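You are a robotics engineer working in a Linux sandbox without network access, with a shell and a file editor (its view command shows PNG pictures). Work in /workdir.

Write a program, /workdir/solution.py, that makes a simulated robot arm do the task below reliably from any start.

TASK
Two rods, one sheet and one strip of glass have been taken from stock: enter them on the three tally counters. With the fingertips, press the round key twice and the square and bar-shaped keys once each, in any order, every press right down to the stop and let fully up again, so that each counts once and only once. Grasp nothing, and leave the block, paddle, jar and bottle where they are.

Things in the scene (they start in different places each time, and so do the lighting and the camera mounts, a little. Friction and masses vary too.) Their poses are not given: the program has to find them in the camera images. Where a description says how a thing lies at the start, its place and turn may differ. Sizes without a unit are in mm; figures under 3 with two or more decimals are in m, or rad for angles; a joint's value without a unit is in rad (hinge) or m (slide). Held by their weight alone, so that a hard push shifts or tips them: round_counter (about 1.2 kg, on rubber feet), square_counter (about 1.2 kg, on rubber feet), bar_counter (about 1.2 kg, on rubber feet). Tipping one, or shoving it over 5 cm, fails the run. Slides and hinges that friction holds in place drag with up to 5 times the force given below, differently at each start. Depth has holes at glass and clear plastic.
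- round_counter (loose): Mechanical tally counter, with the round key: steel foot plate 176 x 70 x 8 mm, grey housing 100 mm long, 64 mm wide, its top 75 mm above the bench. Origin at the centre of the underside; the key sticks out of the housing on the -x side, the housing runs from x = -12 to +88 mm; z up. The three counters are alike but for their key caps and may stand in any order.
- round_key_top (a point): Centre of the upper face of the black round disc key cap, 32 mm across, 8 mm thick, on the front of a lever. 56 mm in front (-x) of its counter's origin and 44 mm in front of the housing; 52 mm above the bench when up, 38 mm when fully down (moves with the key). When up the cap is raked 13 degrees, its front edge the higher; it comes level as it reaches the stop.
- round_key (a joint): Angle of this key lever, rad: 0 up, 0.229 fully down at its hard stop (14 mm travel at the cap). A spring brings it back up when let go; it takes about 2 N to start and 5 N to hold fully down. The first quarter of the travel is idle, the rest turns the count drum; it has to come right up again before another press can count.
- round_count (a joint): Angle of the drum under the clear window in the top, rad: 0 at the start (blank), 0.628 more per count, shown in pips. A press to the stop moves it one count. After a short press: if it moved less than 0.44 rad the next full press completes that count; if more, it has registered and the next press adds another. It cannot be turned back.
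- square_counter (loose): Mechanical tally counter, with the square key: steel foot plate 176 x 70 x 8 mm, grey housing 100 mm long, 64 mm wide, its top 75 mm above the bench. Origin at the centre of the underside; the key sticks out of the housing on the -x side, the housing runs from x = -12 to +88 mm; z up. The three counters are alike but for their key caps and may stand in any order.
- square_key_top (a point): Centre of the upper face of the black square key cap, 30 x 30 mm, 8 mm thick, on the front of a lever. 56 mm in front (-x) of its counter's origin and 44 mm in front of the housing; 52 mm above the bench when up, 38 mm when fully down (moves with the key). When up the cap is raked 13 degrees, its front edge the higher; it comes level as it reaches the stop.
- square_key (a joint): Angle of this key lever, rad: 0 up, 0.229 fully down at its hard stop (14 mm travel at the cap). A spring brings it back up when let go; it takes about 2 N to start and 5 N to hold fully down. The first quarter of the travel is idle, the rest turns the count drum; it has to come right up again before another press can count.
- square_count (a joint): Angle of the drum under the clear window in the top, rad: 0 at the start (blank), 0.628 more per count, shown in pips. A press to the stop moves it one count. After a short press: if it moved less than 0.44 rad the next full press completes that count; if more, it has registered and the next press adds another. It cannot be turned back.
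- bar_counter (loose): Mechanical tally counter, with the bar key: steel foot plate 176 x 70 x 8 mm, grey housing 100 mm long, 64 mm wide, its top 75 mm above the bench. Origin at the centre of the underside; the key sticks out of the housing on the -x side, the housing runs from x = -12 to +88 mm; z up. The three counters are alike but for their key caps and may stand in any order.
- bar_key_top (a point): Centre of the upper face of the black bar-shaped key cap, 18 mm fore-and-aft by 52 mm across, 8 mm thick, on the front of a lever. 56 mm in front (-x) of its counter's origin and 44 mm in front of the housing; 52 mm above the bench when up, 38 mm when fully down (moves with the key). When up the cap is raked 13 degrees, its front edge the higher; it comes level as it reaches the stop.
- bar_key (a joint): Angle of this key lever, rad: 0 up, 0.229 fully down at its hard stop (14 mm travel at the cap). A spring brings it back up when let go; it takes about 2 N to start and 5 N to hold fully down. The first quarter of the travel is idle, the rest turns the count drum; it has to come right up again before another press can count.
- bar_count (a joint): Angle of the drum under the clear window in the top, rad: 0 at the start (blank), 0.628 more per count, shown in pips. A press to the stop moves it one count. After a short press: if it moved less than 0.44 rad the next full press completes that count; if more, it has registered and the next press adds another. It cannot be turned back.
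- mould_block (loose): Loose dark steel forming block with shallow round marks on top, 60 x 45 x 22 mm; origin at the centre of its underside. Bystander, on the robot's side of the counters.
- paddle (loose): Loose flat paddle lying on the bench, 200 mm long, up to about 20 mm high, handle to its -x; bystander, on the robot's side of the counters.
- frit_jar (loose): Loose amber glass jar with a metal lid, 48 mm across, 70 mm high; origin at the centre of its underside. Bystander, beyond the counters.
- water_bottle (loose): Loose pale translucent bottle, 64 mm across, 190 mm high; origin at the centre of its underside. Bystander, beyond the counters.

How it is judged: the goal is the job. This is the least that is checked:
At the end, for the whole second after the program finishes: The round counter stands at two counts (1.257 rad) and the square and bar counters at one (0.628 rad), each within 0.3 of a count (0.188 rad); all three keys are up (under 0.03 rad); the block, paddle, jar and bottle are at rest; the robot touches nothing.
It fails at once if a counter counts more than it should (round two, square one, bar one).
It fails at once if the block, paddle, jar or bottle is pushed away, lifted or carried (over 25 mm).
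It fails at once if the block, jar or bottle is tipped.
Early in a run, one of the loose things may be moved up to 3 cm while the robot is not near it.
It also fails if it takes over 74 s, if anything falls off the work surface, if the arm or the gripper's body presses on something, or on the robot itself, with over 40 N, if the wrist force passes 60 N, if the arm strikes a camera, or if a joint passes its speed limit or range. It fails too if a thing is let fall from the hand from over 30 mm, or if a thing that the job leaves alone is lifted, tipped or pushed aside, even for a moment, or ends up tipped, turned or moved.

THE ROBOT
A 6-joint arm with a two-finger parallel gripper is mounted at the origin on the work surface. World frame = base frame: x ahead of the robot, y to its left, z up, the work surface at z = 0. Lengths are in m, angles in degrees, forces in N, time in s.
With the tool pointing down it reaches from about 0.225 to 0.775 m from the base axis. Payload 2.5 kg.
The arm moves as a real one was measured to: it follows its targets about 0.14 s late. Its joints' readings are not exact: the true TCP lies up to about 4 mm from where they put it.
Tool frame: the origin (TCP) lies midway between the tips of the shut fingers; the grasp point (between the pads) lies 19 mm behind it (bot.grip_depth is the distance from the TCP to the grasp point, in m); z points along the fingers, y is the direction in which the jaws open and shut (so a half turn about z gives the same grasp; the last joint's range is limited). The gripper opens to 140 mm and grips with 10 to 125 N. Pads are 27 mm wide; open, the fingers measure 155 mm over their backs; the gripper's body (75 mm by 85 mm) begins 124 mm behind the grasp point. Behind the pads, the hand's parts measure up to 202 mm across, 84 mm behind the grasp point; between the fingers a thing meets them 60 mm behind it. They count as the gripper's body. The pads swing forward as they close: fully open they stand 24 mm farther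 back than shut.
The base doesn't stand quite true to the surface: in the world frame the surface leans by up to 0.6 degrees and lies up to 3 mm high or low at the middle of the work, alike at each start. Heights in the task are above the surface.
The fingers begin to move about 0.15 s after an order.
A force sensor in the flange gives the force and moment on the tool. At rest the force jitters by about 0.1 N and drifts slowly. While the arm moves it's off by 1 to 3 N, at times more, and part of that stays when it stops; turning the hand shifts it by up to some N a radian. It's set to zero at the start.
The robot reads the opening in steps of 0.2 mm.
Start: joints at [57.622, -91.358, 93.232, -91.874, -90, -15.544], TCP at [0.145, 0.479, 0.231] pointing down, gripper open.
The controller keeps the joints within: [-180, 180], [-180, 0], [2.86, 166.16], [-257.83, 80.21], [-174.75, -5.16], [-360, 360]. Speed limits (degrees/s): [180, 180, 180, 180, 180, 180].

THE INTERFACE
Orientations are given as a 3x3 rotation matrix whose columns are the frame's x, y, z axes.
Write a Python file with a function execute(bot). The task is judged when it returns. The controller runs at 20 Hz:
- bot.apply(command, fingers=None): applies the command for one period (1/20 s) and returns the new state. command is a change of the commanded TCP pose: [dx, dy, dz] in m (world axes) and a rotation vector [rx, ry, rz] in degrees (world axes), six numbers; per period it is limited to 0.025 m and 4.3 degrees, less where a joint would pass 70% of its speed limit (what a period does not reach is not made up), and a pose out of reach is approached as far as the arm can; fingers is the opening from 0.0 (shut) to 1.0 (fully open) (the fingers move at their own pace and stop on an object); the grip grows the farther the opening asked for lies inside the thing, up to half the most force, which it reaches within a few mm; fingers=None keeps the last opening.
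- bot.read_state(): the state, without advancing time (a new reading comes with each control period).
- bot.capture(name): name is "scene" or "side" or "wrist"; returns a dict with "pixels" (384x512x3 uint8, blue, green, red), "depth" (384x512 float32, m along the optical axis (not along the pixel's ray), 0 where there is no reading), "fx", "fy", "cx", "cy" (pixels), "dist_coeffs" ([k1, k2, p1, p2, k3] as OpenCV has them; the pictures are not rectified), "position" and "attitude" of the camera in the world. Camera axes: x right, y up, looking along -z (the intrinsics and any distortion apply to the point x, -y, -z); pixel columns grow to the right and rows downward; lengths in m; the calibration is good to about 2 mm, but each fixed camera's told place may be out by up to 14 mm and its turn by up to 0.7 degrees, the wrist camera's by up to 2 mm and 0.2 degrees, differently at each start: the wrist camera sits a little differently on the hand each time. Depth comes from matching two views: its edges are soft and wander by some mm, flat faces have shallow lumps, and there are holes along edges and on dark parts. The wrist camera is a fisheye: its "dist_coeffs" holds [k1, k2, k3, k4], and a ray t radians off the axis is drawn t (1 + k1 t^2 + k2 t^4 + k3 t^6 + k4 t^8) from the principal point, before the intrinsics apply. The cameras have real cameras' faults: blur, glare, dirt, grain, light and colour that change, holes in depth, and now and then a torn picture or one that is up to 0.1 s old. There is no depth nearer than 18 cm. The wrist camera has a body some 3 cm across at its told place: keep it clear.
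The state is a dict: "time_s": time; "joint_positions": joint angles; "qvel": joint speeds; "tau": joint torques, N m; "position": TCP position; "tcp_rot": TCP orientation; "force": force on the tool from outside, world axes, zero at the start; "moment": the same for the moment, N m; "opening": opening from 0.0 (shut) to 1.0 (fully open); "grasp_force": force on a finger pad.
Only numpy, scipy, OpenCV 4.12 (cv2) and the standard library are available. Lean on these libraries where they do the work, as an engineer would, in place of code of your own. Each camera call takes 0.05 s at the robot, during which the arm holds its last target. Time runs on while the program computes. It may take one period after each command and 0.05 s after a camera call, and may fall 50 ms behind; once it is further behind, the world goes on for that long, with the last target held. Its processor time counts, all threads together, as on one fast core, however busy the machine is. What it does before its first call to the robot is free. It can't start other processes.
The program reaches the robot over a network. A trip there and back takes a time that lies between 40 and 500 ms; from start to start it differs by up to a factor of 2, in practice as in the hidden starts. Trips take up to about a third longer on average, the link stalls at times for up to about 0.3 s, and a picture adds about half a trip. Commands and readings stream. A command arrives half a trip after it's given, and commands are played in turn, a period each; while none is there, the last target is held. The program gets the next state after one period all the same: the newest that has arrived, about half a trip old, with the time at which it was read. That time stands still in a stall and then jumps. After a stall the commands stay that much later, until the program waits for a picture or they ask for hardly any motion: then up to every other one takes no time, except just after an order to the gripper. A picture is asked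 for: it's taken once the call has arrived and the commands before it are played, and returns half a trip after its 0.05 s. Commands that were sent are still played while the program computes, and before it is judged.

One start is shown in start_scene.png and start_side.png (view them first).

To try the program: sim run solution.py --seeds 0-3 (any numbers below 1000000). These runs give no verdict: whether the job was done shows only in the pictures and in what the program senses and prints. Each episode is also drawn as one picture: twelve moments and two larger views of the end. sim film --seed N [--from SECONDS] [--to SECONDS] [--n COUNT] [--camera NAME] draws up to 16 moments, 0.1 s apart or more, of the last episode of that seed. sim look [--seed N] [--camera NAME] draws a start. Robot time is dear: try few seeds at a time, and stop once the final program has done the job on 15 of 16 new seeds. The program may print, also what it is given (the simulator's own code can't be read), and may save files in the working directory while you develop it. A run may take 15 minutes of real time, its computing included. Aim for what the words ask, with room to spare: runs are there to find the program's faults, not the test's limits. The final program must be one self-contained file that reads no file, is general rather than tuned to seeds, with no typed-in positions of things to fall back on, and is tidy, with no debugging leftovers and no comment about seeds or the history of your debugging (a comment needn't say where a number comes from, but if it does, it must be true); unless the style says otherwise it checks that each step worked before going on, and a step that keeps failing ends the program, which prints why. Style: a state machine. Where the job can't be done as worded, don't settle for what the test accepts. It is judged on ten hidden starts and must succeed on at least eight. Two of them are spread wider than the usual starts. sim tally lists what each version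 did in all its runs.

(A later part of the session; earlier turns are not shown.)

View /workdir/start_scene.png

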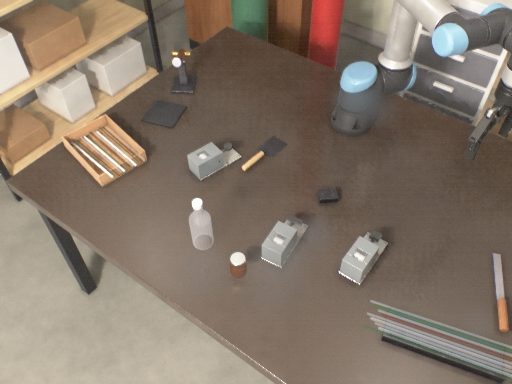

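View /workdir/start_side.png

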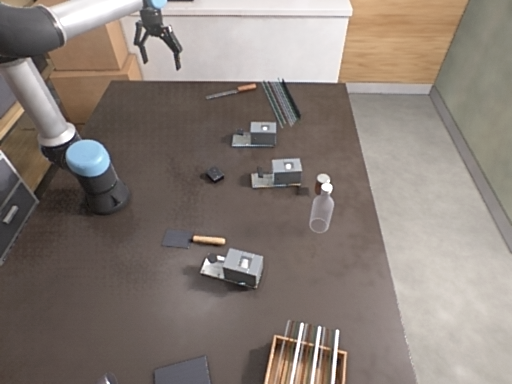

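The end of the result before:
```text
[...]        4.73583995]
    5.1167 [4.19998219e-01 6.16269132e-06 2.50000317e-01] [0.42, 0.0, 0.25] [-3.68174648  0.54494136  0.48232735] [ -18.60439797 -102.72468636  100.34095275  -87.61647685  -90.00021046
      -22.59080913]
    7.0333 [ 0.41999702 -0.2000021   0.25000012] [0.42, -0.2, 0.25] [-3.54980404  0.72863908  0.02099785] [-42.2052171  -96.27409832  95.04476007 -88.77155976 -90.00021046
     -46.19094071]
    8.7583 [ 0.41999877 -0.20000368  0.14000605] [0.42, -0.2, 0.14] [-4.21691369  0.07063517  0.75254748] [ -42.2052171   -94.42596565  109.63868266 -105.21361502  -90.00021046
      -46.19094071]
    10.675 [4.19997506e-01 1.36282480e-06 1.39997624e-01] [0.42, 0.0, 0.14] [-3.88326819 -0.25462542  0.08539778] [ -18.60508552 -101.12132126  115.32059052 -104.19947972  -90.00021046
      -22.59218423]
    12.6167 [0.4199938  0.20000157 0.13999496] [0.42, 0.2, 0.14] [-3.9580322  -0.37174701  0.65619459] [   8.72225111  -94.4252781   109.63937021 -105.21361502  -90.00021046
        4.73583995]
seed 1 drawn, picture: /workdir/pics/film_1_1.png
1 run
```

```bash
cd /workdir; cat > v.py <<'EOF'
import pickle, cv2, numpy as np
log,tr=pickle.load(open('data/probe.pkl','rb'))
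w=[c for c in log if c['name']=='wrist'][1:]
im=[c['pixels'] for c in w]
cv2.imwrite('m.png',np.vstack([np.hstack(im[:3]),np.hstack(im[3:])]))
def dv(c,lo,hi):
    d=c['depth']; v=cv2.applyColorMap(np.clip((d-lo)/(hi-lo)*255,0,255).astype('uint8'),cv2.COLORMAP_TURBO); v[d==0]=0; return v
im=[dv(c,0.2,0.55) for c in w]
cv2.imwrite('d.png',np.vstack([np.hstack(im[:3]),np.hstack(im[3:])]))
EOF
python3 v.py
```

View /workdir/m.png

View /workdir/d.png

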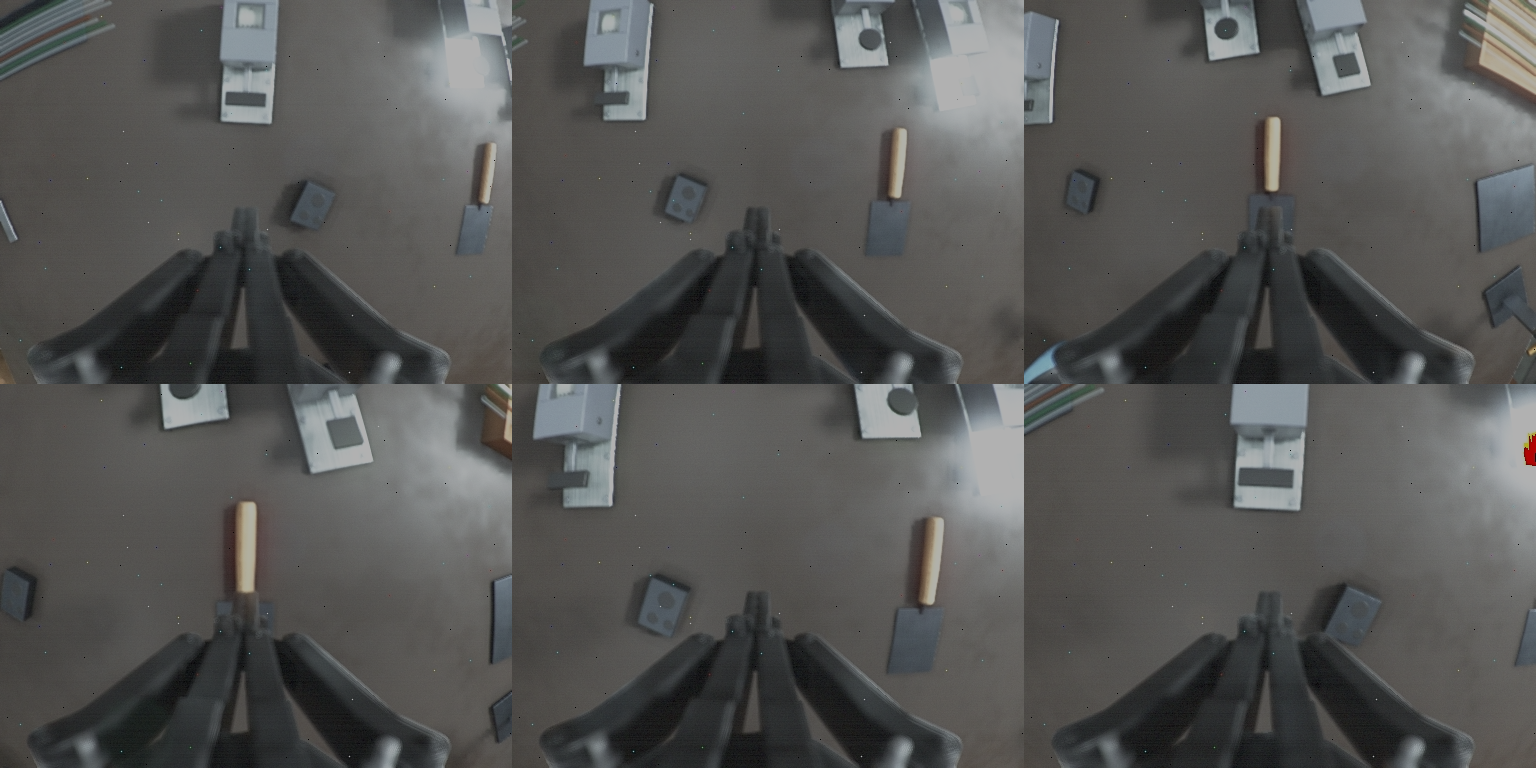

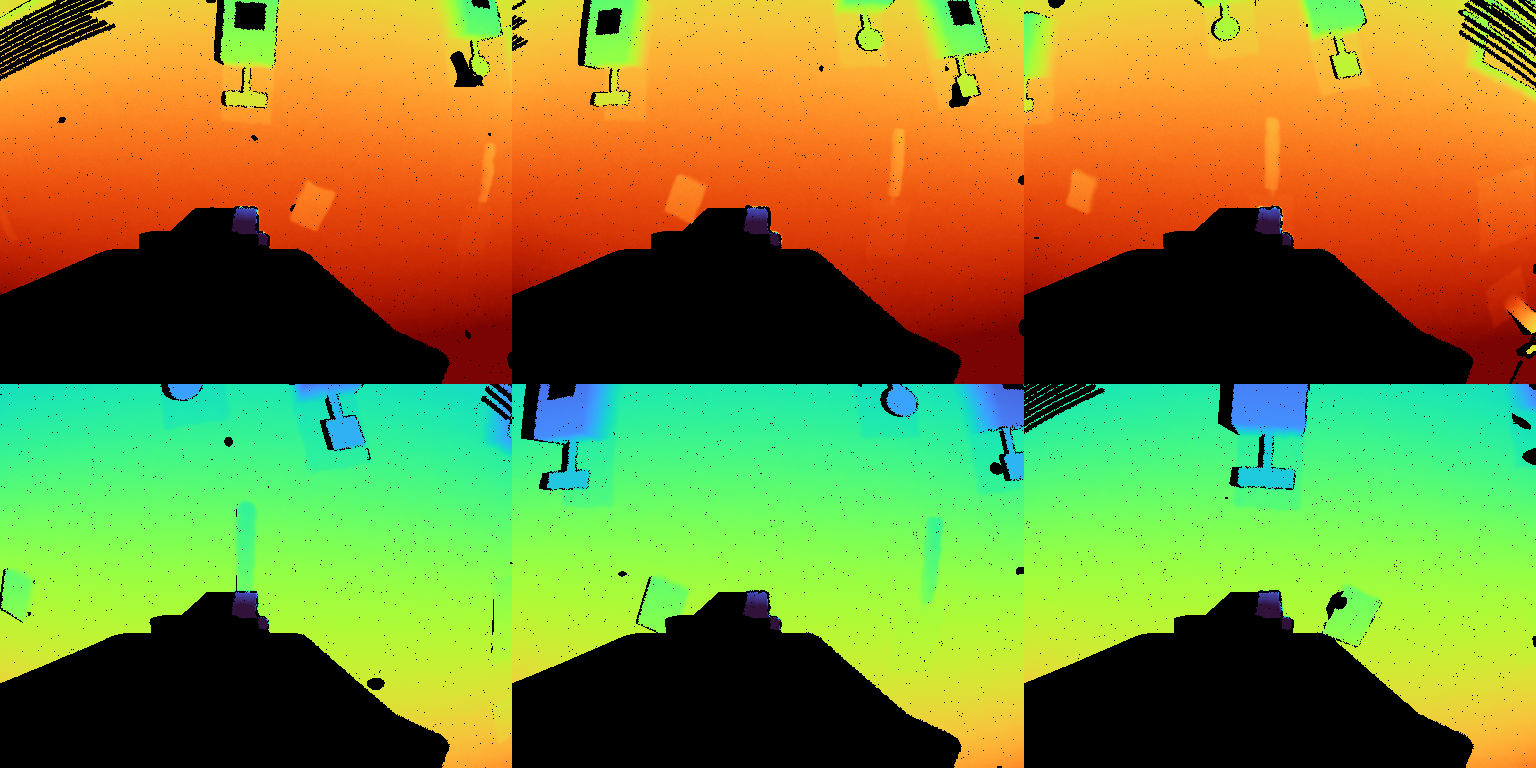

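```bash
cd /workdir; cat > geo.py <<'EOF'
import numpy as np, cv2
def rays(c):
    u,v=np.meshgrid(np.arange(512.),np.arange(384.))
    K=np.array([[c['fx'],0,c['cx']],[0,c['fy'],c['cy']],[0,0,1]])
    p=np.stack([u,v],-1).reshape(-1,1,2); D=np.array(c['dist_coeffs'],float)
    n=(cv2.fisheye.undistortPoints(p,K,D) if len(D)==4 else cv2.undistortPoints(p,K,D)).reshape(384,512,2)
    return np.dstack([n[...,0],-n[...,1],-np.ones((384,512))])
def cloud(c):
    return (rays(c)*c['depth'][...,None])@np.array(c['attitude']).T+c['position']
def top(c,res=0.002,x=(0.2,0.95),y=(-0.5,0.5)):
    P=cloud(c)[c['depth']>0]; 
    i=((x[1]-P[:,0])/res).astype(int); j=((y[1]-P[:,1])/res).astype(int)
    H,W=int((x[1]-x[0])/res),int((y[1]-y[0])/res)
    ok=(i>=0)&(i<H)&(j>=0)&(j<W)
    m=np.full((H,W),-1.); np.maximum.at(m,(i[ok],j[ok]),P[ok,2])
    v=cv2.applyColorMap(np.clip((m+0.01)/0.11*255,0,255).astype('uint8'),cv2.COLORMAP_TURBO); v[m==-1]=0
    return v
EOF
cat > v.py <<'EOF'
import pickle, cv2, numpy as np
from geo import *
log,tr=pickle.load(open('data/probe.pkl','rb'))
im=[cv2.resize(top(log[i],0.004),None,fx=3,fy=3,interpolation=0) for i in (0,1,5,6)]
cv2.imwrite('m.png',np.vstack([np.hstack(im[:2]),np.hstack(im[2:])]))
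for s in tr[::3]: print(round(s['time_s'],2),np.round(s['position'],4),np.round(s['force'],2),round(s['opening'],3), round(s['grasp_force'],1))
EOF
python3 v.py
```

View /workdir/m.png

```text
0.62 [0.1448 0.4786 0.2312] [ 0.03 -0.1   0.15] 1.0 0.0
0.77 [0.1454 0.478  0.2312] [-0.33  0.91 -0.22] 1.0 0.0
0.93 [0.1514 0.4718 0.2316] [-1.27  1.48 -0.76] 0.736 0.0
1.07 [0.1647 0.4586 0.2325] [-1.28  1.51  0.09] 0.469 0.0
1.22 [0.183  0.4403 0.2338] [-1.04  0.54  0.02] 0.215 0.0
1.37 [0.2072 0.416  0.2355] [-0.77  0.66  1.08] 0.001 0.0
1.52 [0.2349 0.388  0.2374] [-1.55 -0.52  0.3 ] 0.0 0.0
1.67 [0.2627 0.36   0.2393] [-3.17  1.02 -0.33] 0.0 0.0
1.82 [0.294  0.3284 0.2414] [-2.12  0.61  1.09] 0.0 0.0
1.98 [0.324  0.298  0.2435] [-2.75  0.02  0.21] 0.0 0.0
2.12 [0.3523 0.2693 0.2454] [-3.58  0.71  0.17] 0.0 0.0
2.27 [0.3772 0.2439 0.2471] [-2.47  0.06  0.83] 0.0 0.0
2.42 [0.3975 0.2232 0.2484] [-3.59 -0.63 -0.03] 0.0 0.0
2.57 [0.4111 0.2092 0.2493] [-3.62  0.05 -0.73] 0.0 0.0
2.72 [0.4183 0.2017 0.2498] [-3.75  0.09 -0.05] 0.0 0.0
2.87 [0.4198 0.2002 0.25  ] [-4.48  0.87 -0.03] 0.0 0.0
3.02 [0.42 0.2  0.25] [-4.43  0.73 -0.21] 0.0 0.0
3.17 [0.42 0.2  0.25] [-4.81  0.38 -0.03] 0.0 0.0
3.46 [0.42   0.1997 0.25  ] [-4.54  0.69  0.28] 0.0 0.0
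3.61 [0.42   0.1925 0.2499] [-3.98  1.59 -0.79] 0.0 0.0
3.76 [0.4201 0.1726 0.25  ] [-3.74  1.55 -1.02] 0.0 0.0
3.91 [0.4203 0.1426 0.25  ] [-4.96  0.89 -0.11] 0.0 0.0
4.07 [0.4204 0.105  0.2501] [-3.41  1.7   0.15] 0.0 0.0
4.22 [0.4204 0.0687 0.25  ] [-4.15 -0.34 -0.08] 0.0 0.0
4.36 [0.4203 0.038  0.25  ] [-3.12 -0.06  0.5 ] 0.0 0.0
4.52 [0.4202 0.0127 0.25  ] [-3.5  -0.11  0.14] 0.0 0.0
4.67 [0.42  0.002 0.25 ] [-4.   -0.29 -0.14] 0.0 0.0
4.82 [4.2e-01 2.0e-04 2.5e-01] [-3.76  1.03 -0.03] 0.0 0.0
4.97 [0.42 0.   0.25] [-4.07  0.5  -0.01] 0.0 0.0
5.12 [0.42 0.   0.25] [-3.68  0.54  0.48] 0.0 0.0
5.38 [ 4.2e-01 -3.0e-04  2.5e-01] [-4.05  0.91  0.47] 0.0 0.0
5.54 [ 0.42   -0.0082  0.25  ] [-3.01  1.41  0.4 ] 0.0 0.0
5.68 [ 0.4202 -0.0273  0.25  ] [-3.94  1.35 -0.4 ] 0.0 0.0
5.84 [ 0.4203 -0.0591  0.25  ] [-3.72  0.7   0.23] 0.0 0.0
5.98 [ 0.4204 -0.0927  0.25  ] [-5.58 -0.38 -0.32] 0.0 0.0
6.13 [ 0.4204 -0.1292  0.25  ] [-3.49  0.86 -0.31] 0.0 0.0
6.29 [ 0.4203 -0.1635  0.25  ] [-3.69  0.1  -0.06] 0.0 0.0
6.43 [ 0.4201 -0.1862  0.25  ] [-3.26  0.57  0.15] 0.0 0.0
6.58 [ 0.42   -0.1977  0.25  ] [-4.01 -0.04  0.14] 0.0 0.0
6.73 [ 0.42   -0.1998  0.25  ] [-4.21  0.37  0.27] 0.0 0.0
6.88 [ 0.42 -0.2   0.25] [-3.89  1.    0.16] 0.0 0.0
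7.03 [ 0.42 -0.2   0.25] [-3.55  0.73  0.02] 0.0 0.0
7.31 [ 0.42   -0.2     0.2497] [-3.97  0.76  1.1 ] 0.0 0.0
7.45 [ 0.4201 -0.2001  0.2443] [-4.02  0.34  1.26] 0.0 0.0
7.61 [ 0.4202 -0.2001  0.2282] [-4.26  0.3   0.16] 0.0 0.0
7.76 [ 0.4202 -0.2002  0.2063] [-3.81 -0.94  1.67] 0.0 0.0
7.9 [ 0.4202 -0.2001  0.1836] [-4.33  0.08  0.44] 0.0 0.0
8.05 [ 0.4201 -0.2001  0.1624] [-4.81  0.92 -0.31] 0.0 0.0
8.21 [ 0.4199 -0.2     0.1463] [-4.17  0.75 -1.02] 0.0 0.0
8.35 [ 0.4199 -0.1999  0.1409] [-4.22 -0.32  0.1 ] 0.0 0.0
8.51 [ 0.42   -0.2     0.1401] [-4.19 -0.23  0.62] 0.0 0.0
8.66 [ 0.42 -0.2   0.14] [-4.36 -0.12  0.41] 0.0 0.0
8.93 [ 0.42 -0.2   0.14] [-4.51 -0.02  0.51] 0.0 0.0
9.07 [ 0.42   -0.1986  0.14  ] [-4.2  -1.35  0.18] 0.0 0.0
9.23 [ 0.42   -0.1863  0.1399] [-3.54 -0.86  0.22] 0.0 0.0
9.38 [ 0.4202 -0.1636  0.14  ] [-4.6  -2.13 -0.21] 0.0 0.0
9.53 [ 0.4203 -0.1293  0.14  ] [-4.81 -0.41 -0.29] 0.0 0.0
9.68 [ 0.4204 -0.0948  0.14  ] [-3.36 -0.09 -0.56] 0.0 0.0
9.82 [ 0.4204 -0.0591  0.14  ] [-3.25  0.18  0.43] 0.0 0.0
9.97 [ 0.4203 -0.0287  0.14  ] [-4.37  0.6  -0.35] 0.0 0.0
10.12 [ 0.4201 -0.0083  0.14  ] [-3.74  0.65  0.81] 0.0 0.0
10.28 [ 0.42   -0.0011  0.14  ] [-3.91 -0.38 -0.34] 0.0 0.0
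10.43 [ 4.2e-01 -1.0e-04  1.4e-01] [-3.86 -0.15  0.25] 0.0 0.0
10.57 [ 0.42 -0.    0.14] [-4.03 -0.38  0.24] 0.0 0.0
10.87 [0.42 0.   0.14] [-4.   -0.25 -0.17] 0.0 0.0
11.02 [0.42   0.0016 0.14  ] [-3.82 -0.91  0.13] 0.0 0.0
11.16 [0.4201 0.0127 0.14  ] [-3.8  -1.27 -0.24] 0.0 0.0
11.31 [0.4202 0.0364 0.14  ] [-4.28  0.11  0.38] 0.0 0.0
11.46 [0.4204 0.0687 0.14  ] [-3.74 -0.66  0.12] 0.0 0.0
11.61 [0.4205 0.105  0.1401] [-4.91 -0.34 -0.22] 0.0 0.0
11.76 [0.4204 0.1406 0.1401] [-3.41  0.17  0.18] 0.0 0.0
11.92 [0.4203 0.1714 0.1401] [-4.13  0.66  0.31] 0.0 0.0
12.06 [0.4201 0.1909 0.14  ] [-3.82  0.8   0.47] 0.0 0.0
12.22 [0.42   0.1989 0.14  ] [-3.59  0.31  0.11] 0.0 0.0
12.37 [0.42   0.1999 0.14  ] [-4.19 -0.24  0.06] 0.0 0.0
12.51 [0.42 0.2  0.14] [-4.06 -0.34  0.4 ] 0.0 0.0
```

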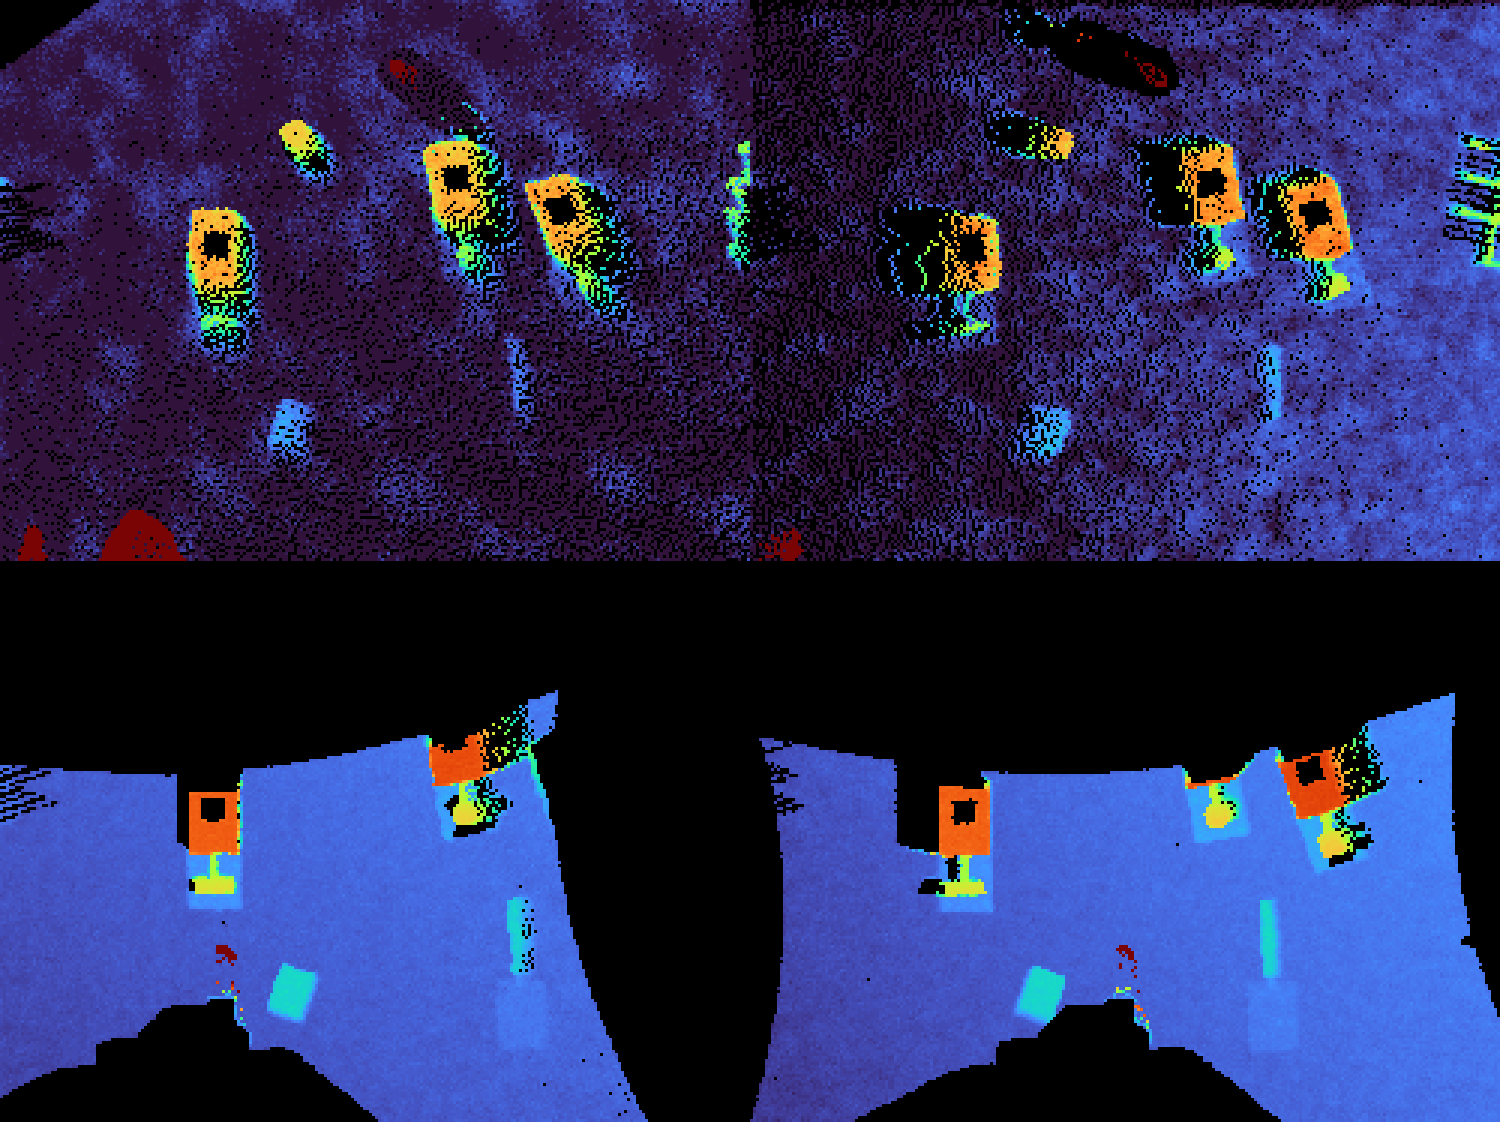

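```bash
cd /workdir; cat > perc.py <<'EOF'
from dataclasses import dataclass, field

import cv2
import numpy as np
from scipy.optimize import linear_sum_assignment
from scipy.spatial.transform import Rotation

# The counter, in its own frame (m, rad).
HOUSING_X = (-0.012, 0.088)
HOUSING_HALF_WIDTH = 0.032
HOUSING_TOP = 0.075
KEY_X = -0.056
KEY_UP = 0.052
KEY_TRAVEL = 0.014
KEY_RAKE = 0.229

_ray_cache = {}


def rot_z(angle):
    return Rotation.from_euler("z", angle).as_matrix()


def intrinsics(shot):
    matrix = np.array([[shot["fx"], 0, shot["cx"]], [0, shot["fy"], shot["cy"]], [0, 0, 1.0]])
    return matrix, np.asarray(shot["dist_coeffs"], float)


def point_cloud(shot):
    """World points of all the pixels that have a depth reading."""
    matrix, dist = intrinsics(shot)
    depth = shot["depth"]
    lens = (matrix.tobytes(), dist.tobytes())
    if lens not in _ray_cache:
        grid = np.indices(depth.shape)[::-1].reshape(2, -1).T.astype(float)[:, None]
        undistort = cv2.fisheye.undistortPoints if len(dist) == 4 else cv2.undistortPoints
        xy = undistort(np.ascontiguousarray(grid), matrix, dist)[:, 0]
        _ray_cache[lens] = np.c_[xy[:, 0], -xy[:, 1], -np.ones(len(xy))]
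    z = depth.ravel()
    points = (_ray_cache[lens] * z[:, None])[z > 0]
    return points @ np.asarray(shot["attitude"]).T + shot["position"]


def project(shot, points):
    """Pixel coordinates of world points in a wrist (fisheye) picture."""
    local = (points.reshape(-1, 3) - shot["position"]) @ np.asarray(shot["attitude"])
    xy = np.c_[local[:, 0], -local[:, 1]] / -local[:, 2:]
    pixels = cv2.fisheye.distortPoints(np.ascontiguousarray(xy[:, None]), *intrinsics(shot))
    return pixels.reshape(*points.shape[:-1], 2).astype(np.float32)


def fit_bench(points):
    """The bench as a plane z = a x + b y + c; returns (a, b, c)."""
    low = points[np.abs(points[:, 2]) < 0.04]
    if len(low) < 500:
        return None
    low = low[::1 + len(low) // 4000]
    design = np.c_[low[:, :2], np.ones(len(low))]
    plane = np.array([0, 0, np.median(low[:, 2])])
    for band in (0.02, 0.01, 0.005, 0.003):
        keep = np.abs(low[:, 2] - design @ plane) < band
        plane = np.linalg.lstsq(design[keep], low[keep, 2], rcond=None)[0]
    return plane


def height_map(points, plane, centre, half, cell):
    """Greatest height above the bench in each cell of a square grid; NaN where unseen."""
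    n = 2 * int(round(half / cell)) + 1
    index = np.round((points[:, :2] - centre) / cell).astype(int) + n // 2
    inside = ((index >= 0) & (index < n)).all(axis=1)
    height = points[:, 2] - points[:, :2] @ plane[:2] - plane[2]
    grid = np.full((n, n), -np.inf, np.float32)
    np.maximum.at(grid, tuple(index[inside].T), height[inside].astype(np.float32))
    grid[np.isinf(grid)] = np.nan
    return grid


def counter_kernels(yaw, cell):
    """Matched filters for a counter turned by yaw, centred on its housing: (housing, key)."""
    n = int(np.ceil(0.115 / cell))
    gx, gy = np.mgrid[-n:n + 1, -n:n + 1] * cell
    x = gx * np.cos(yaw) + gy * np.sin(yaw)
    y = -gx * np.sin(yaw) + gy * np.cos(yaw)
    middle, half_length = np.mean(HOUSING_X), np.ptp(HOUSING_X) / 2

    def box(dx, half_x, half_y):
        outside = np.maximum(np.abs(dx) - half_x, np.abs(y) - half_y)
        return np.clip(0.5 - outside / cell, 0, 1)

    top = box(x, half_length, HOUSING_HALF_WIDTH)
    rim = box(x, half_length + 0.016, HOUSING_HALF_WIDTH + 0.016) - top
    key = box(x + middle - KEY_X, 0.010, 0.012)
    return ((top - rim) / top.sum()).astype(np.float32), (key / key.sum()).astype(np.float32)


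def match_counters(grid, centre, cell, yaws, count):
    """The best fits of a counter to a height map, as (score, origin xy, yaw)."""
    def share_near(level, band):
        seen = cv2.blur(np.isfinite(grid).astype(np.float32), (3, 3))
        near = cv2.blur((np.abs(grid - level) < band).astype(np.float32), (3, 3))
        return near / np.maximum(seen, 0.25)

    tops, keys = share_near(HOUSING_TOP, 0.011), share_near(KEY_UP - 0.004, 0.014)
    scores = []
    for yaw in yaws:
        housing, key = counter_kernels(yaw, cell)
        fit = cv2.filter2D(tops, -1, housing, borderType=cv2.BORDER_CONSTANT)
        scores.append(fit * (0.75 + 0.25 * cv2.filter2D(keys, -1, key, borderType=cv2.BORDER_CONSTANT)))
    best, which = np.max(scores, axis=0), np.argmax(scores, axis=0)
    found = []
    for _ in range(count):
        i, j = np.unravel_index(best.argmax(), best.shape)
        yaw = yaws[which[i, j]]
        middle = centre + (np.array([i, j]) - len(grid) // 2) * cell
        found.append((float(best[i, j]), middle - np.mean(HOUSING_X) * rot_z(yaw)[:2, 0], yaw))
        cv2.circle(best, (int(j), int(i)), int(0.065 / cell), -1.0, -1)
    return found
EOF
cat > v.py <<'EOF'
import pickle, time
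from perc import *
log,tr=pickle.load(open('data/probe.pkl','rb'))
for i in (0,1,3,4,5,6):
    t=time.process_time()
    P=point_cloud(log[i]); r=np.hypot(P[:,0],P[:,1]); P=P[(P[:,0]>0.15)&(r<0.95)&(r>0.2)]
    pl=fit_bench(P); c=np.array([0.5,0]); g=height_map(P,pl,c,0.55,0.005)
    f=match_counters(g,c,0.005,np.radians(np.arange(-90,91,7.5)),5)
    print(log[i]['name'],pl.round(4),time.process_time()-t)
    for s,o,y in f: print('  ',round(s,2),o.round(3),round(np.degrees(y),1))
EOF
python3 v.py
```

```text
scene [ 0.0037 -0.0023 -0.013 ] 0.7344284330000002
   0.68 [ 0.63  -0.265] 22.5
   0.67 [0.577 0.21 ] 7.5
   0.66 [ 0.667 -0.115] 7.5
   0.18 [ 0.732 -0.105] 0.0
   0.18 [0.642 0.215] 7.5
side [-0.0018 -0.0108 -0.0055] 0.7646539999999997
   0.66 [ 0.662 -0.12 ] 7.5
   0.62 [ 0.618 -0.265] 15.0
   0.57 [0.572 0.205] 0.0
   0.17 [0.723 0.053] 45.0
   0.14 [ 0.725 -0.103] 37.5
scene [ 0.0036 -0.0022 -0.013 ] 0.6832747960000001
   0.66 [0.582 0.215] 0.0
   0.62 [ 0.625 -0.265] 22.5
   0.61 [ 0.667 -0.115] 7.5
   0.17 [ 0.602 -0.115] 0.0
   0.17 [ 0.687 -0.239] 30.0
side [-0.0032 -0.0103 -0.0047] 0.6627769940000006
   0.65 [ 0.662 -0.12 ] 7.5
   0.64 [ 0.623 -0.265] 15.0
   0.6 [0.572 0.21 ] -7.5
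   0.14 [0.713 0.137] -45.0
   0.14 [ 0.575 -0.313] 37.5
wrist [ 0.0085 -0.0072 -0.0023] 0.7273568560000001
   0.66 [0.567 0.215] 7.5
   0.51 [ 0.67 -0.08] -67.5
   0.08 [0.502 0.215] 0.0
   0.07 [ 0.665 -0.012] -82.5
   0.07 [0.632 0.22 ] 7.5
wrist [ 0.0077 -0.01   -0.0019] 0.7223314840000006
   0.71 [0.567 0.22 ] 0.0
   0.61 [ 0.62  -0.265] 22.5
   0.11 [0.632 0.22 ] 7.5
   0.11 [ 0.657 -0.115] 7.5
   0.09 [ 0.595 -0.09 ] -22.5
```

```bash
cd /workdir; cat perc.py > probe2.py; cat >> probe2.py <<'EOF'
import pickle
def execute(bot):
    log=[]; tr=[]
    s=bot.read_state()
    def cap(n,tag):
        c=bot.capture(n); c['name']=n; c['tag']=tag; c['state']=bot.read_state(); log.append(c); return c
    P=np.array(s['position']); R=np.array(s['tcp_rot'])
    def ap(d,rv=np.zeros(3),f=0.0):
        nonlocal P
        P=P+d; s=dict(bot.apply(np.r_[d,rv],f)); s['cmd']=P.copy(); tr.append(s); return s
    def go(p,Rt,T,w=12):
        nonlocal R
        n=int(T*20); rv=Rotation.from_matrix(Rt@R.T).as_rotvec(degrees=True); d=np.array(p)-P
        u=np.linspace(0,1,n+1); u=np.diff(3*u**2-2*u**3)
        for k in u: ap(d*k,rv*k)
        R=Rt
        for _ in range(w): ap(np.zeros(3))
    D=np.diag([1,-1,-1.])
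    for k,(o,y) in enumerate((([0.569,0.217],0),([0.662,-0.115],8),([0.62,-0.265],20))):
        y=np.radians(y); Rt=rot_z(y)@D; key=np.array(o)+KEY_X*Rt[:2,0]
        go([*(key-0.02*Rt[:2,0]),0.21],Rt,2.2 if k==0 else 1.5); cap('wrist',f'hi{k}')
        go([*(key-0.04*Rt[:2,0]),0.10],Rt,1.0); c=cap('wrist',f'lo{k}')
        pts=point_cloud(c); pts=pts[np.linalg.norm(pts[:,:2]-o,axis=1)<0.2]; pl=fit_bench(pts)
        h=pts[:,2]-pts[:,:2]@pl[:2]-pl[2]
        m=(np.abs(h-0.052)<0.007)&(np.linalg.norm(pts[:,:2]-key,axis=1)<0.028)
        kk=np.median(pts[m],axis=0); print('key',key,kk,pl, kk[:2]@pl[:2]+pl[2])
        go([*kk[:2],kk[2]+0.03],Rt,0.8); cap('wrist',f'hover{k}')
        if k<2:
            go([*kk[:2],kk[2]+0.008],Rt,0.6)
            f0=np.mean([s['force'] for s in tr[-4:]],axis=0)
            while P[2]>kk[2]-0.025:
                s=ap(np.array([0,0,-0.0003 if P[2]>kk[2]-0.006 else -0.0001]))
                if s['force'][2]-f0[2]>15: break
            for _ in range(10): ap(np.zeros(3))
            cap('wrist',f'down{k}')
            go([*kk[:2],kk[2]+0.03],Rt,1.2); cap('wrist',f'after{k}')
            go([*(key-0.04*Rt[:2,0]),0.10],Rt,0.7); cap('wrist',f'loafter{k}')
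        go([*kk[:2],0.15],Rt,0.6,0)
    pickle.dump((log,tr),open('/workdir/data/probe2.pkl','wb'))
EOF
sim run probe2.py --seeds 1
cat > v.py <<'EOF'
import pickle, cv2, numpy as np
log,tr=pickle.load(open('data/probe2.pkl','rb'))
im=[c['pixels'][0:260,126:386] for c in log]; print([c['tag'] for c in log])
while len(im)%6: im.append(im[0]*0)
cv2.imwrite('m.png',np.vstack([np.hstack(im[i:i+6]) for i in range(0,len(im),6)]))
for s in tr:
    if s['position'][2]<0.066 and s['position'][1]>0: print(round(s['time_s'],2),np.round(s['cmd'][2]*1e3,2),np.round(s['position']*1e3,2),np.round(s['force'],2),round(s['opening'],3), round(s['grasp_force'],1))
EOF
python3 v.py
```

View /workdir/m.png

```text
seed 1: ran (44.05 s)
  peaks (forces smoothed over 0.04 s; joint_speed as a share of its limit): {'wrist_N': 21.78, 'joint_speed': 0.23}
  printed:
    key [0.513 0.217] [0.51820066 0.21451269 0.05269849] [ 0.00891103 -0.00716395 -0.00262511] 0.00045583668943172725
    key [ 0.60654499 -0.12279369] [ 0.60818905 -0.12550602  0.05586696] [ 0.00803093 -0.01079774 -0.00257761] 0.0036618958754262567
    key [ 0.56737721 -0.28415313] [ 0.5673423  -0.27963068  0.05703935] [ 0.00671221 -0.01174758 -0.00229036] 0.004802742627604265
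seed 1 drawn, picture: /workdir/pics/film_2_1.png
1 run
['hi0', 'lo0', 'hover0', 'down0', 'after0', 'loafter0', 'hi1', 'lo1', 'hover1', 'down1', 'after1', 'loafter1', 'hi2', 'lo2', 'hover2']
6.75 60.7 [518.19 214.51  65.96] [-3.99  0.23  0.33] 0.0 0.0
6.81 60.7 [518.19 214.51  63.77] [-3.74  0.81 -0.22] 0.0 0.0
6.86 60.7 [518.13 214.5   62.36] [-3.86  1.07 -0.09] 0.0 0.0
6.91 60.7 [518.11 214.5   61.49] [-4.24  0.25  0.05] 0.0 0.0
6.96 60.7 [518.13 214.5   61.06] [-4.05  0.76  0.39] 0.0 0.0
7.01 60.7 [518.16 214.5   60.86] [-3.69  0.06  0.51] 0.0 0.0
7.06 60.7 [518.17 214.51  60.78] [-3.76  0.44  0.33] 0.0 0.0
7.11 60.7 [518.19 214.51  60.74] [-3.66  0.57  0.63] 0.0 0.0
7.16 60.7 [518.2  214.52  60.71] [-3.69  0.19 -0.04] 0.0 0.0
7.21 60.7 [518.2  214.51  60.71] [-3.84 -0.06  0.55] 0.0 0.0
7.26 60.7 [518.2  214.51  60.7 ] [-3.89  0.23  0.43] 0.0 0.0
7.31 60.7 [518.2  214.51  60.7 ] [-3.69  0.47  0.89] 0.0 0.0
7.36 60.7 [518.19 214.51  60.69] [-3.93  0.04  0.62] 0.0 0.0
7.4 60.4 [518.2  214.52  60.7 ] [-3.54  0.24  0.41] 0.0 0.0
7.45 60.1 [518.2  214.52  60.69] [-3.59  0.13  0.39] 0.0 0.0
7.5 59.8 [518.21 214.51  60.65] [-3.9   0.41  0.83] 0.0 0.0
7.56 59.5 [518.21 214.51  60.46] [-3.85  0.02  0.56] 0.0 0.0
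7.61 59.2 [518.22 214.52  60.23] [-4.    0.45  0.46] 0.0 0.0
7.65 58.9 [518.21 214.51  60.  ] [-3.72 -0.02  0.45] 0.0 0.0
7.71 58.6 [518.2  214.52  59.67] [-3.6   0.38  0.63] 0.0 0.0
7.76 58.3 [518.2  214.51  59.37] [-3.68 -0.2   0.67] 0.0 0.0
7.8 58.0 [518.2  214.51  59.12] [-3.98  0.14  1.28] 0.0 0.0
7.85 57.7 [518.2  214.51  58.82] [-4.06  0.43  0.72] 0.0 0.0
7.9 57.4 [518.2  214.51  58.53] [-3.89  0.08  0.58] 0.0 0.0
7.95 57.1 [518.2  214.51  58.22] [-3.67 -0.12  0.65] 0.0 0.0
8.0 56.8 [518.2  214.51  57.93] [-3.75  0.15  1.04] 0.0 0.0
8.05 56.5 [518.2  214.51  57.63] [-4.    0.35  0.69] 0.0 0.0
8.11 56.2 [518.2  214.51  57.27] [-3.82 -0.01  0.67] 0.0 0.0
8.15 55.9 [518.2  214.51  57.03] [-3.89  0.26  1.04] 0.0 0.0
8.21 55.6 [518.19 214.52  56.67] [-4.08  0.42  0.46] 0.0 0.0
8.26 55.3 [518.2  214.52  56.38] [-4.19  0.07  0.66] 0.0 0.0
8.3 55.0 [518.2  214.51  56.13] [-4.22  0.13  0.95] 0.0 0.0
8.35 54.7 [518.2  214.51  55.83] [-4.22 -0.05  0.66] 0.0 0.0
8.4 54.4 [518.21 214.52  55.54] [-4.1   0.13  1.76] 0.0 0.5
8.45 54.1 [518.22 214.53  55.29] [-4.74  0.29  1.99] 0.0 0.8
8.51 53.8 [518.19 214.52  54.95] [-5.26 -0.15  2.59] 0.0 0.9
8.55 53.5 [518.17 214.53  54.7 ] [-5.41  0.29  2.69] 0.0 0.9
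8.61 53.2 [518.14 214.52  54.34] [-5.73  0.28  2.55] 0.0 0.9
8.66 52.9 [518.11 214.52  54.03] [-6.15 -0.01  2.33] 0.0 0.9
8.7 52.6 [518.1  214.52  53.77] [-6.25  0.05  2.49] 0.0 1.0
8.76 52.3 [518.07 214.53  53.41] [-6.12  0.15  2.71] 0.0 1.0
8.81 52.0 [518.06 214.53  53.1 ] [-5.99  0.46  2.64] 0.0 1.0
8.85 51.7 [518.05 214.52  52.85] [-6.11  0.2   2.58] 0.0 1.0
8.91 51.4 [518.05 214.52  52.5 ] [-6.56 -0.09  2.36] 0.0 1.0
8.96 51.1 [518.05 214.53  52.2 ] [-6.69  0.24  2.38] 0.0 1.0
9.0 50.8 [518.05 214.53  51.95] [-6.35 -0.02  2.69] 0.0 1.0
9.06 50.5 [518.04 214.53  51.6 ] [-6.54 -0.01  2.83] 0.0 1.3
9.11 50.2 [518.04 214.53  51.33] [-6.93 -0.6   4.08] 0.0 1.8
9.15 49.9 [518.03 214.54  51.11] [-7.18 -0.32  5.49] 0.0 2.4
9.2 49.6 [518.03 214.55  50.87] [-8.03 -0.31  6.58] 0.0 3.0
9.25 49.3 [518.02 214.55  50.61] [-7.97 -0.15  6.66] 0.0 3.0
9.31 49.0 [518.   214.54  50.28] [-8.55  0.01  6.5 ] 0.0 3.0
9.35 48.7 [517.98 214.55  50.01] [-8.77 -0.39  6.68] 0.0 3.0
9.41 48.4 [517.96 214.55  49.66] [-8.84 -0.06  6.77] 0.0 3.0
9.45 48.1 [517.94 214.55  49.4 ] [-8.97 -0.52  6.77] 0.0 3.0
9.5 47.8 [517.93 214.54  49.1 ] [-8.84 -0.35  6.47] 0.0 3.0
9.55 47.5 [517.91 214.55  48.78] [-8.83 -0.14  6.65] 0.0 3.0
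9.61 47.2 [517.89 214.54  48.43] [-9.25 -0.18  6.88] 0.0 3.0
9.66 46.9 [517.88 214.54  48.12] [-9.59 -0.63  7.08] 0.0 3.0
9.7 46.6 [517.86 214.54  47.86] [-9.23 -0.27  6.99] 0.0 3.0
9.76 46.5 [517.85 214.54  47.5 ] [-9.63 -0.4   7.05] 0.0 3.1
9.8 46.4 [517.84 214.54  47.25] [-10.05  -0.59   7.19] 0.0 3.1
9.85 46.3 [517.82 214.54  46.98] [-10.06  -0.45   6.92] 0.0 3.0
9.91 46.2 [517.82 214.53  46.75] [-10.03  -0.64   6.66] 0.0 3.0
9.95 46.1 [517.81 214.53  46.62] [-10.22  -0.54   6.51] 0.0 3.0
10.01 46.0 [517.81 214.53  46.48] [-10.    -0.6    6.42] 0.0 3.0
10.05 45.9 [517.81 214.54  46.39] [-9.98 -0.31  6.86] 0.0 3.0
10.11 45.8 [517.8  214.54  46.26] [-10.39  -0.54   7.07] 0.0 3.0
10.15 45.7 [517.8  214.53  46.17] [-9.84 -0.57  6.72] 0.0 3.0
10.2 45.6 [517.8  214.53  46.07] [-9.56 -0.86  6.86] 0.0 3.0
10.25 45.5 [517.79 214.54  45.96] [-9.82 -0.88  6.5 ] 0.0 3.0
10.3 45.4 [517.79 214.53  45.87] [-9.85 -0.74  6.58] 0.0 3.0
10.36 45.3 [517.79 214.54  45.75] [-9.95 -0.63  6.55] 0.0 3.0
10.4 45.2 [517.79 214.53  45.66] [-9.7  -0.44  6.59] 0.0 3.0
10.45 45.1 [517.78 214.54  45.56] [-9.73 -0.4   6.86] 0.0 3.0
10.51 45.0 [517.78 214.53  45.44] [-9.45 -0.53  6.88] 0.0 3.0
10.56 44.9 [517.78 214.53  45.35] [-9.72 -0.6   6.5 ] 0.0 3.0
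10.61 44.8 [517.77 214.53  45.23] [-9.64 -0.42  6.53] 0.0 3.0
10.66 44.7 [517.77 214.54  45.14] [-9.8  -0.38  6.9 ] 0.0 3.0
10.71 44.6 [517.77 214.53  45.04] [-9.6  -0.59  6.54] 0.0 3.0
10.75 44.5 [517.77 214.53  44.95] [-9.57 -0.47  6.71] 0.0 3.0
10.8 44.4 [517.77 214.52  44.85] [-9.92 -0.77  6.66] 0.0 3.0
10.86 44.3 [517.77 214.53  44.74] [-9.48 -0.47  6.74] 0.0 3.0
10.91 44.2 [517.76 214.52  44.63] [-9.43 -0.62  6.62] 0.0 3.0
10.96 44.1 [517.76 214.52  44.53] [-9.43 -0.25  6.72] 0.0 3.0
11.0 44.0 [517.76 214.53  44.45] [-9.67 -0.96  6.45] 0.0 3.0
11.06 43.9 [517.75 214.52  44.33] [-9.66 -0.55  6.48] 0.0 3.0
11.1 43.8 [517.76 214.53  44.25] [-9.64 -0.61  6.69] 0.0 3.0
11.15 43.7 [517.76 214.52  44.14] [-9.66 -0.6   6.1 ] 0.0 3.0
11.2 43.6 [517.75 214.52  44.04] [-9.5  -0.7   6.53] 0.0 3.0
11.25 43.5 [517.75 214.52  43.94] [-9.73 -0.7   6.57] 0.0 3.0
11.3 43.4 [517.75 214.52  43.84] [-9.86 -0.74  6.19] 0.0 3.0
11.36 43.3 [517.75 214.52  43.73] [-9.58 -0.74  6.75] 0.0 3.0
11.41 43.2 [517.74 214.52  43.62] [-9.54 -0.88  6.15] 0.0 3.0
11.45 43.1 [517.75 214.52  43.54] [-9.54 -0.88  6.5 ] 0.0 3.0
11.51 43.0 [517.75 214.52  43.42] [-9.49 -1.04  6.45] 0.0 3.0
11.55 42.9 [517.75 214.52  43.34] [-9.29 -0.72  6.68] 0.0 3.0
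11.6 42.8 [517.75 214.52  43.25] [-9.66 -0.63  6.6 ] 0.0 3.0
11.65 42.7 [517.75 214.52  43.14] [-9.55 -0.9   6.39] 0.0 3.0
11.71 42.6 [517.75 214.52  43.03] [-9.61 -0.97  6.33] 0.0 3.1
11.76 42.5 [517.75 214.52  42.92] [-9.53 -0.79  6.43] 0.0 3.1
11.8 42.4 [517.75 214.52  42.84] [-9.87 -1.12  6.26] 0.0 3.1
11.86 42.3 [517.75 214.51  42.72] [-9.88 -1.02  6.48] 0.0 3.1
11.91 42.2 [517.76 214.51  42.63] [-9.74 -0.93  6.46] 0.0 3.1
11.95 42.1 [517.75 214.51  42.54] [-10.02  -1.28   6.47] 0.0 3.1
12.01 42.0 [517.75 214.51  42.43] [-9.67 -1.41  6.53] 0.0 3.1
12.06 41.9 [517.75 214.51  42.33] [-9.84 -1.02  6.78] 0.0 3.1
12.11 41.8 [517.75 214.51  42.23] [-9.98 -1.49  6.4 ] 0.0 3.1
12.15 41.7 [517.76 214.51  42.15] [-9.9  -1.1   6.27] 0.0 3.1
12.21 41.6 [517.75 214.51  42.02] [-9.94 -0.86  6.58] 0.0 3.1
12.25 41.5 [517.75 214.51  41.94] [-9.59 -0.96  6.55] 0.0 3.1
12.31 41.4 [517.75 214.51  41.83] [-9.84 -0.91  6.61] 0.0 3.1
12.35 41.3 [517.75 214.51  41.74] [-9.71 -1.43  6.72] 0.0 3.1
12.41 41.2 [517.75 214.5   41.63] [-10.15  -1.22   6.88] 0.0 3.1
12.45 41.1 [517.75 214.5   41.54] [-9.87 -1.31  7.05] 0.0 3.1
12.51 41.0 [517.78 214.51  41.44] [-9.89 -1.04  7.06] 0.0 3.1
12.55 40.9 [517.77 214.5   41.35] [-9.86 -1.03  7.04] 0.0 3.1
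12.61 40.8 [517.77 214.5   41.23] [-9.94 -0.72  7.16] 0.0 3.1
12.65 40.7 [517.77 214.5   41.16] [-9.96 -0.65  7.38] 0.0 3.1
12.7 40.6 [517.78 214.5   41.06] [-10.09  -0.81   7.45] 0.0 3.1
12.76 40.5 [517.78 214.5   40.95] [-10.22  -0.55   7.24] 0.0 3.1
12.8 40.4 [517.77 214.5   40.86] [-9.97 -0.76  7.29] 0.0 3.1
12.85 40.3 [517.78 214.5   40.76] [-9.81 -0.54  7.37] 0.0 3.1
12.91 40.2 [517.78 214.5   40.65] [-10.03  -0.85   6.9 ] 0.0 3.2
12.95 40.1 [517.78 214.49  40.56] [-10.28  -0.66   7.71] 0.0 3.2
13.01 40.0 [517.79 214.49  40.45] [-10.24  -1.25   7.24] 0.0 3.2
13.06 39.9 [517.78 214.48  40.35] [-10.38  -1.15   7.38] 0.0 3.2
13.11 39.8 [517.79 214.48  40.26] [-10.18  -0.8    7.54] 0.0 3.3
13.15 39.7 [517.8  214.49  40.19] [-10.37  -1.17   7.49] 0.0 3.3
13.2 39.6 [517.8  214.49  40.09] [-10.47  -1.38   7.74] 0.0 3.4
13.25 39.5 [517.81 214.48  40.  ] [-10.18  -0.95   7.86] 0.0 3.5
13.31 39.4 [517.81 214.48  39.89] [-10.11  -1.02   7.98] 0.0 3.5
13.35 39.3 [517.82 214.48  39.82] [-10.06  -0.78   8.16] 0.0 3.6
13.41 39.2 [517.83 214.49  39.71] [-10.4   -1.26   7.97] 0.0 3.6
13.46 39.1 [517.83 214.49  39.61] [-9.97 -0.87  8.34] 0.0 3.7
13.51 39.0 [517.85 214.49  39.53] [-10.39  -0.78   8.82] 0.0 3.7
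13.55 38.9 [517.86 214.49  39.46] [-10.04  -0.91   8.29] 0.0 3.7
13.6 38.8 [517.86 214.49  39.37] [-10.53  -1.02   9.62] 0.0 4.3
13.66 38.7 [517.87 214.5   39.31] [-11.19  -1.05  10.67] 0.0 4.9
13.7 38.6 [517.88 214.5   39.27] [-11.63  -1.18  11.18] 0.0 5.3
13.76 38.5 [517.89 214.5   39.21] [-12.24  -1.2   12.72] 0.0 5.9
13.8 38.4 [517.91 214.51  39.18] [-12.29  -1.19  13.32] 0.0 6.3
13.86 38.3 [517.91 214.51  39.12] [-12.83  -1.04  14.07] 0.0 6.8
13.91 38.2 [517.92 214.51  39.07] [-13.17  -1.62  15.25] 0.0 7.3
13.95 38.1 [517.93 214.51  39.03] [-13.82  -1.57  16.1 ] 0.0 7.7
14.0 38.1 [517.94 214.52  38.99] [-13.94  -1.52  17.08] 0.0 8.2
14.05 38.1 [517.95 214.52  38.94] [-14.38  -1.48  17.93] 0.0 8.7
14.11 38.1 [517.96 214.52  38.9 ] [-14.98  -1.86  18.93] 0.0 9.1
14.15 38.1 [517.96 214.52  38.89] [-14.93  -1.79  18.87] 0.0 9.2
14.2 38.1 [517.96 214.53  38.88] [-15.    -1.57  18.97] 0.0 9.2
14.25 38.1 [517.96 214.52  38.88] [-15.2   -1.61  19.25] 0.0 9.2
14.31 38.1 [517.96 214.53  38.88] [-14.92  -1.56  19.33] 0.0 9.3
14.35 38.1 [517.96 214.53  38.88] [-15.07  -1.89  19.2 ] 0.0 9.3
14.4 38.1 [517.96 214.53  38.88] [-15.15  -1.67  19.16] 0.0 9.3
14.46 38.1 [517.97 214.52  38.88] [-15.24  -1.75  18.8 ] 0.0 9.3
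14.62 38.32 [517.96 214.53  38.88] [-15.2   -1.79  18.95] 0.0 9.3
14.68 38.98 [517.96 214.52  38.88] [-14.99  -1.75  18.66] 0.0 9.2
14.72 40.01 [517.95 214.53  38.92] [-14.76  -1.69  17.98] 0.0 8.7
14.78 41.4 [517.88 214.51  39.12] [-13.13  -1.68  13.76] 0.0 6.6
14.83 43.1 [517.83 214.5   39.46] [-9.58 -0.64  6.03] 0.0 2.9
14.88 45.07 [517.93 214.5   40.13] [-6.57  0.09  3.04] 0.0 1.5
14.93 47.27 [517.97 214.52  41.24] [-7.23  0.31  2.65] 0.0 1.3
14.97 49.66 [517.96 214.52  42.45] [-6.28 -0.2   2.3 ] 0.0 1.2
15.03 52.21 [517.98 214.54  44.2 ] [-6.18 -0.8   1.73] 0.0 1.1
15.07 54.88 [518.01 214.54  46.21] [-5.59  0.12  1.77] 0.0 1.0
15.12 57.62 [518.07 214.56  48.48] [-5.8  -0.22  2.1 ] 0.0 1.0
15.18 60.4 [518.2  214.55  51.37] [-4.28  0.25  0.9 ] -0.0 0.9
15.23 63.18 [518.36 214.56  54.01] [-3.49  0.75  0.62] -0.0 0.7
15.28 65.92 [518.38 214.54  56.67] [-4.46  0.62 -0.98] -0.0 0.0
15.32 68.59 [518.25 214.51  58.84] [-3.93 -0.06 -0.94] -0.0 0.0
15.38 71.14 [518.21 214.52  61.53] [-3.65 -0.48 -0.45] -0.0 0.0
15.43 73.53 [518.23 214.52  64.25] [-3.77 -0.3   0.26] -0.0 0.0
```

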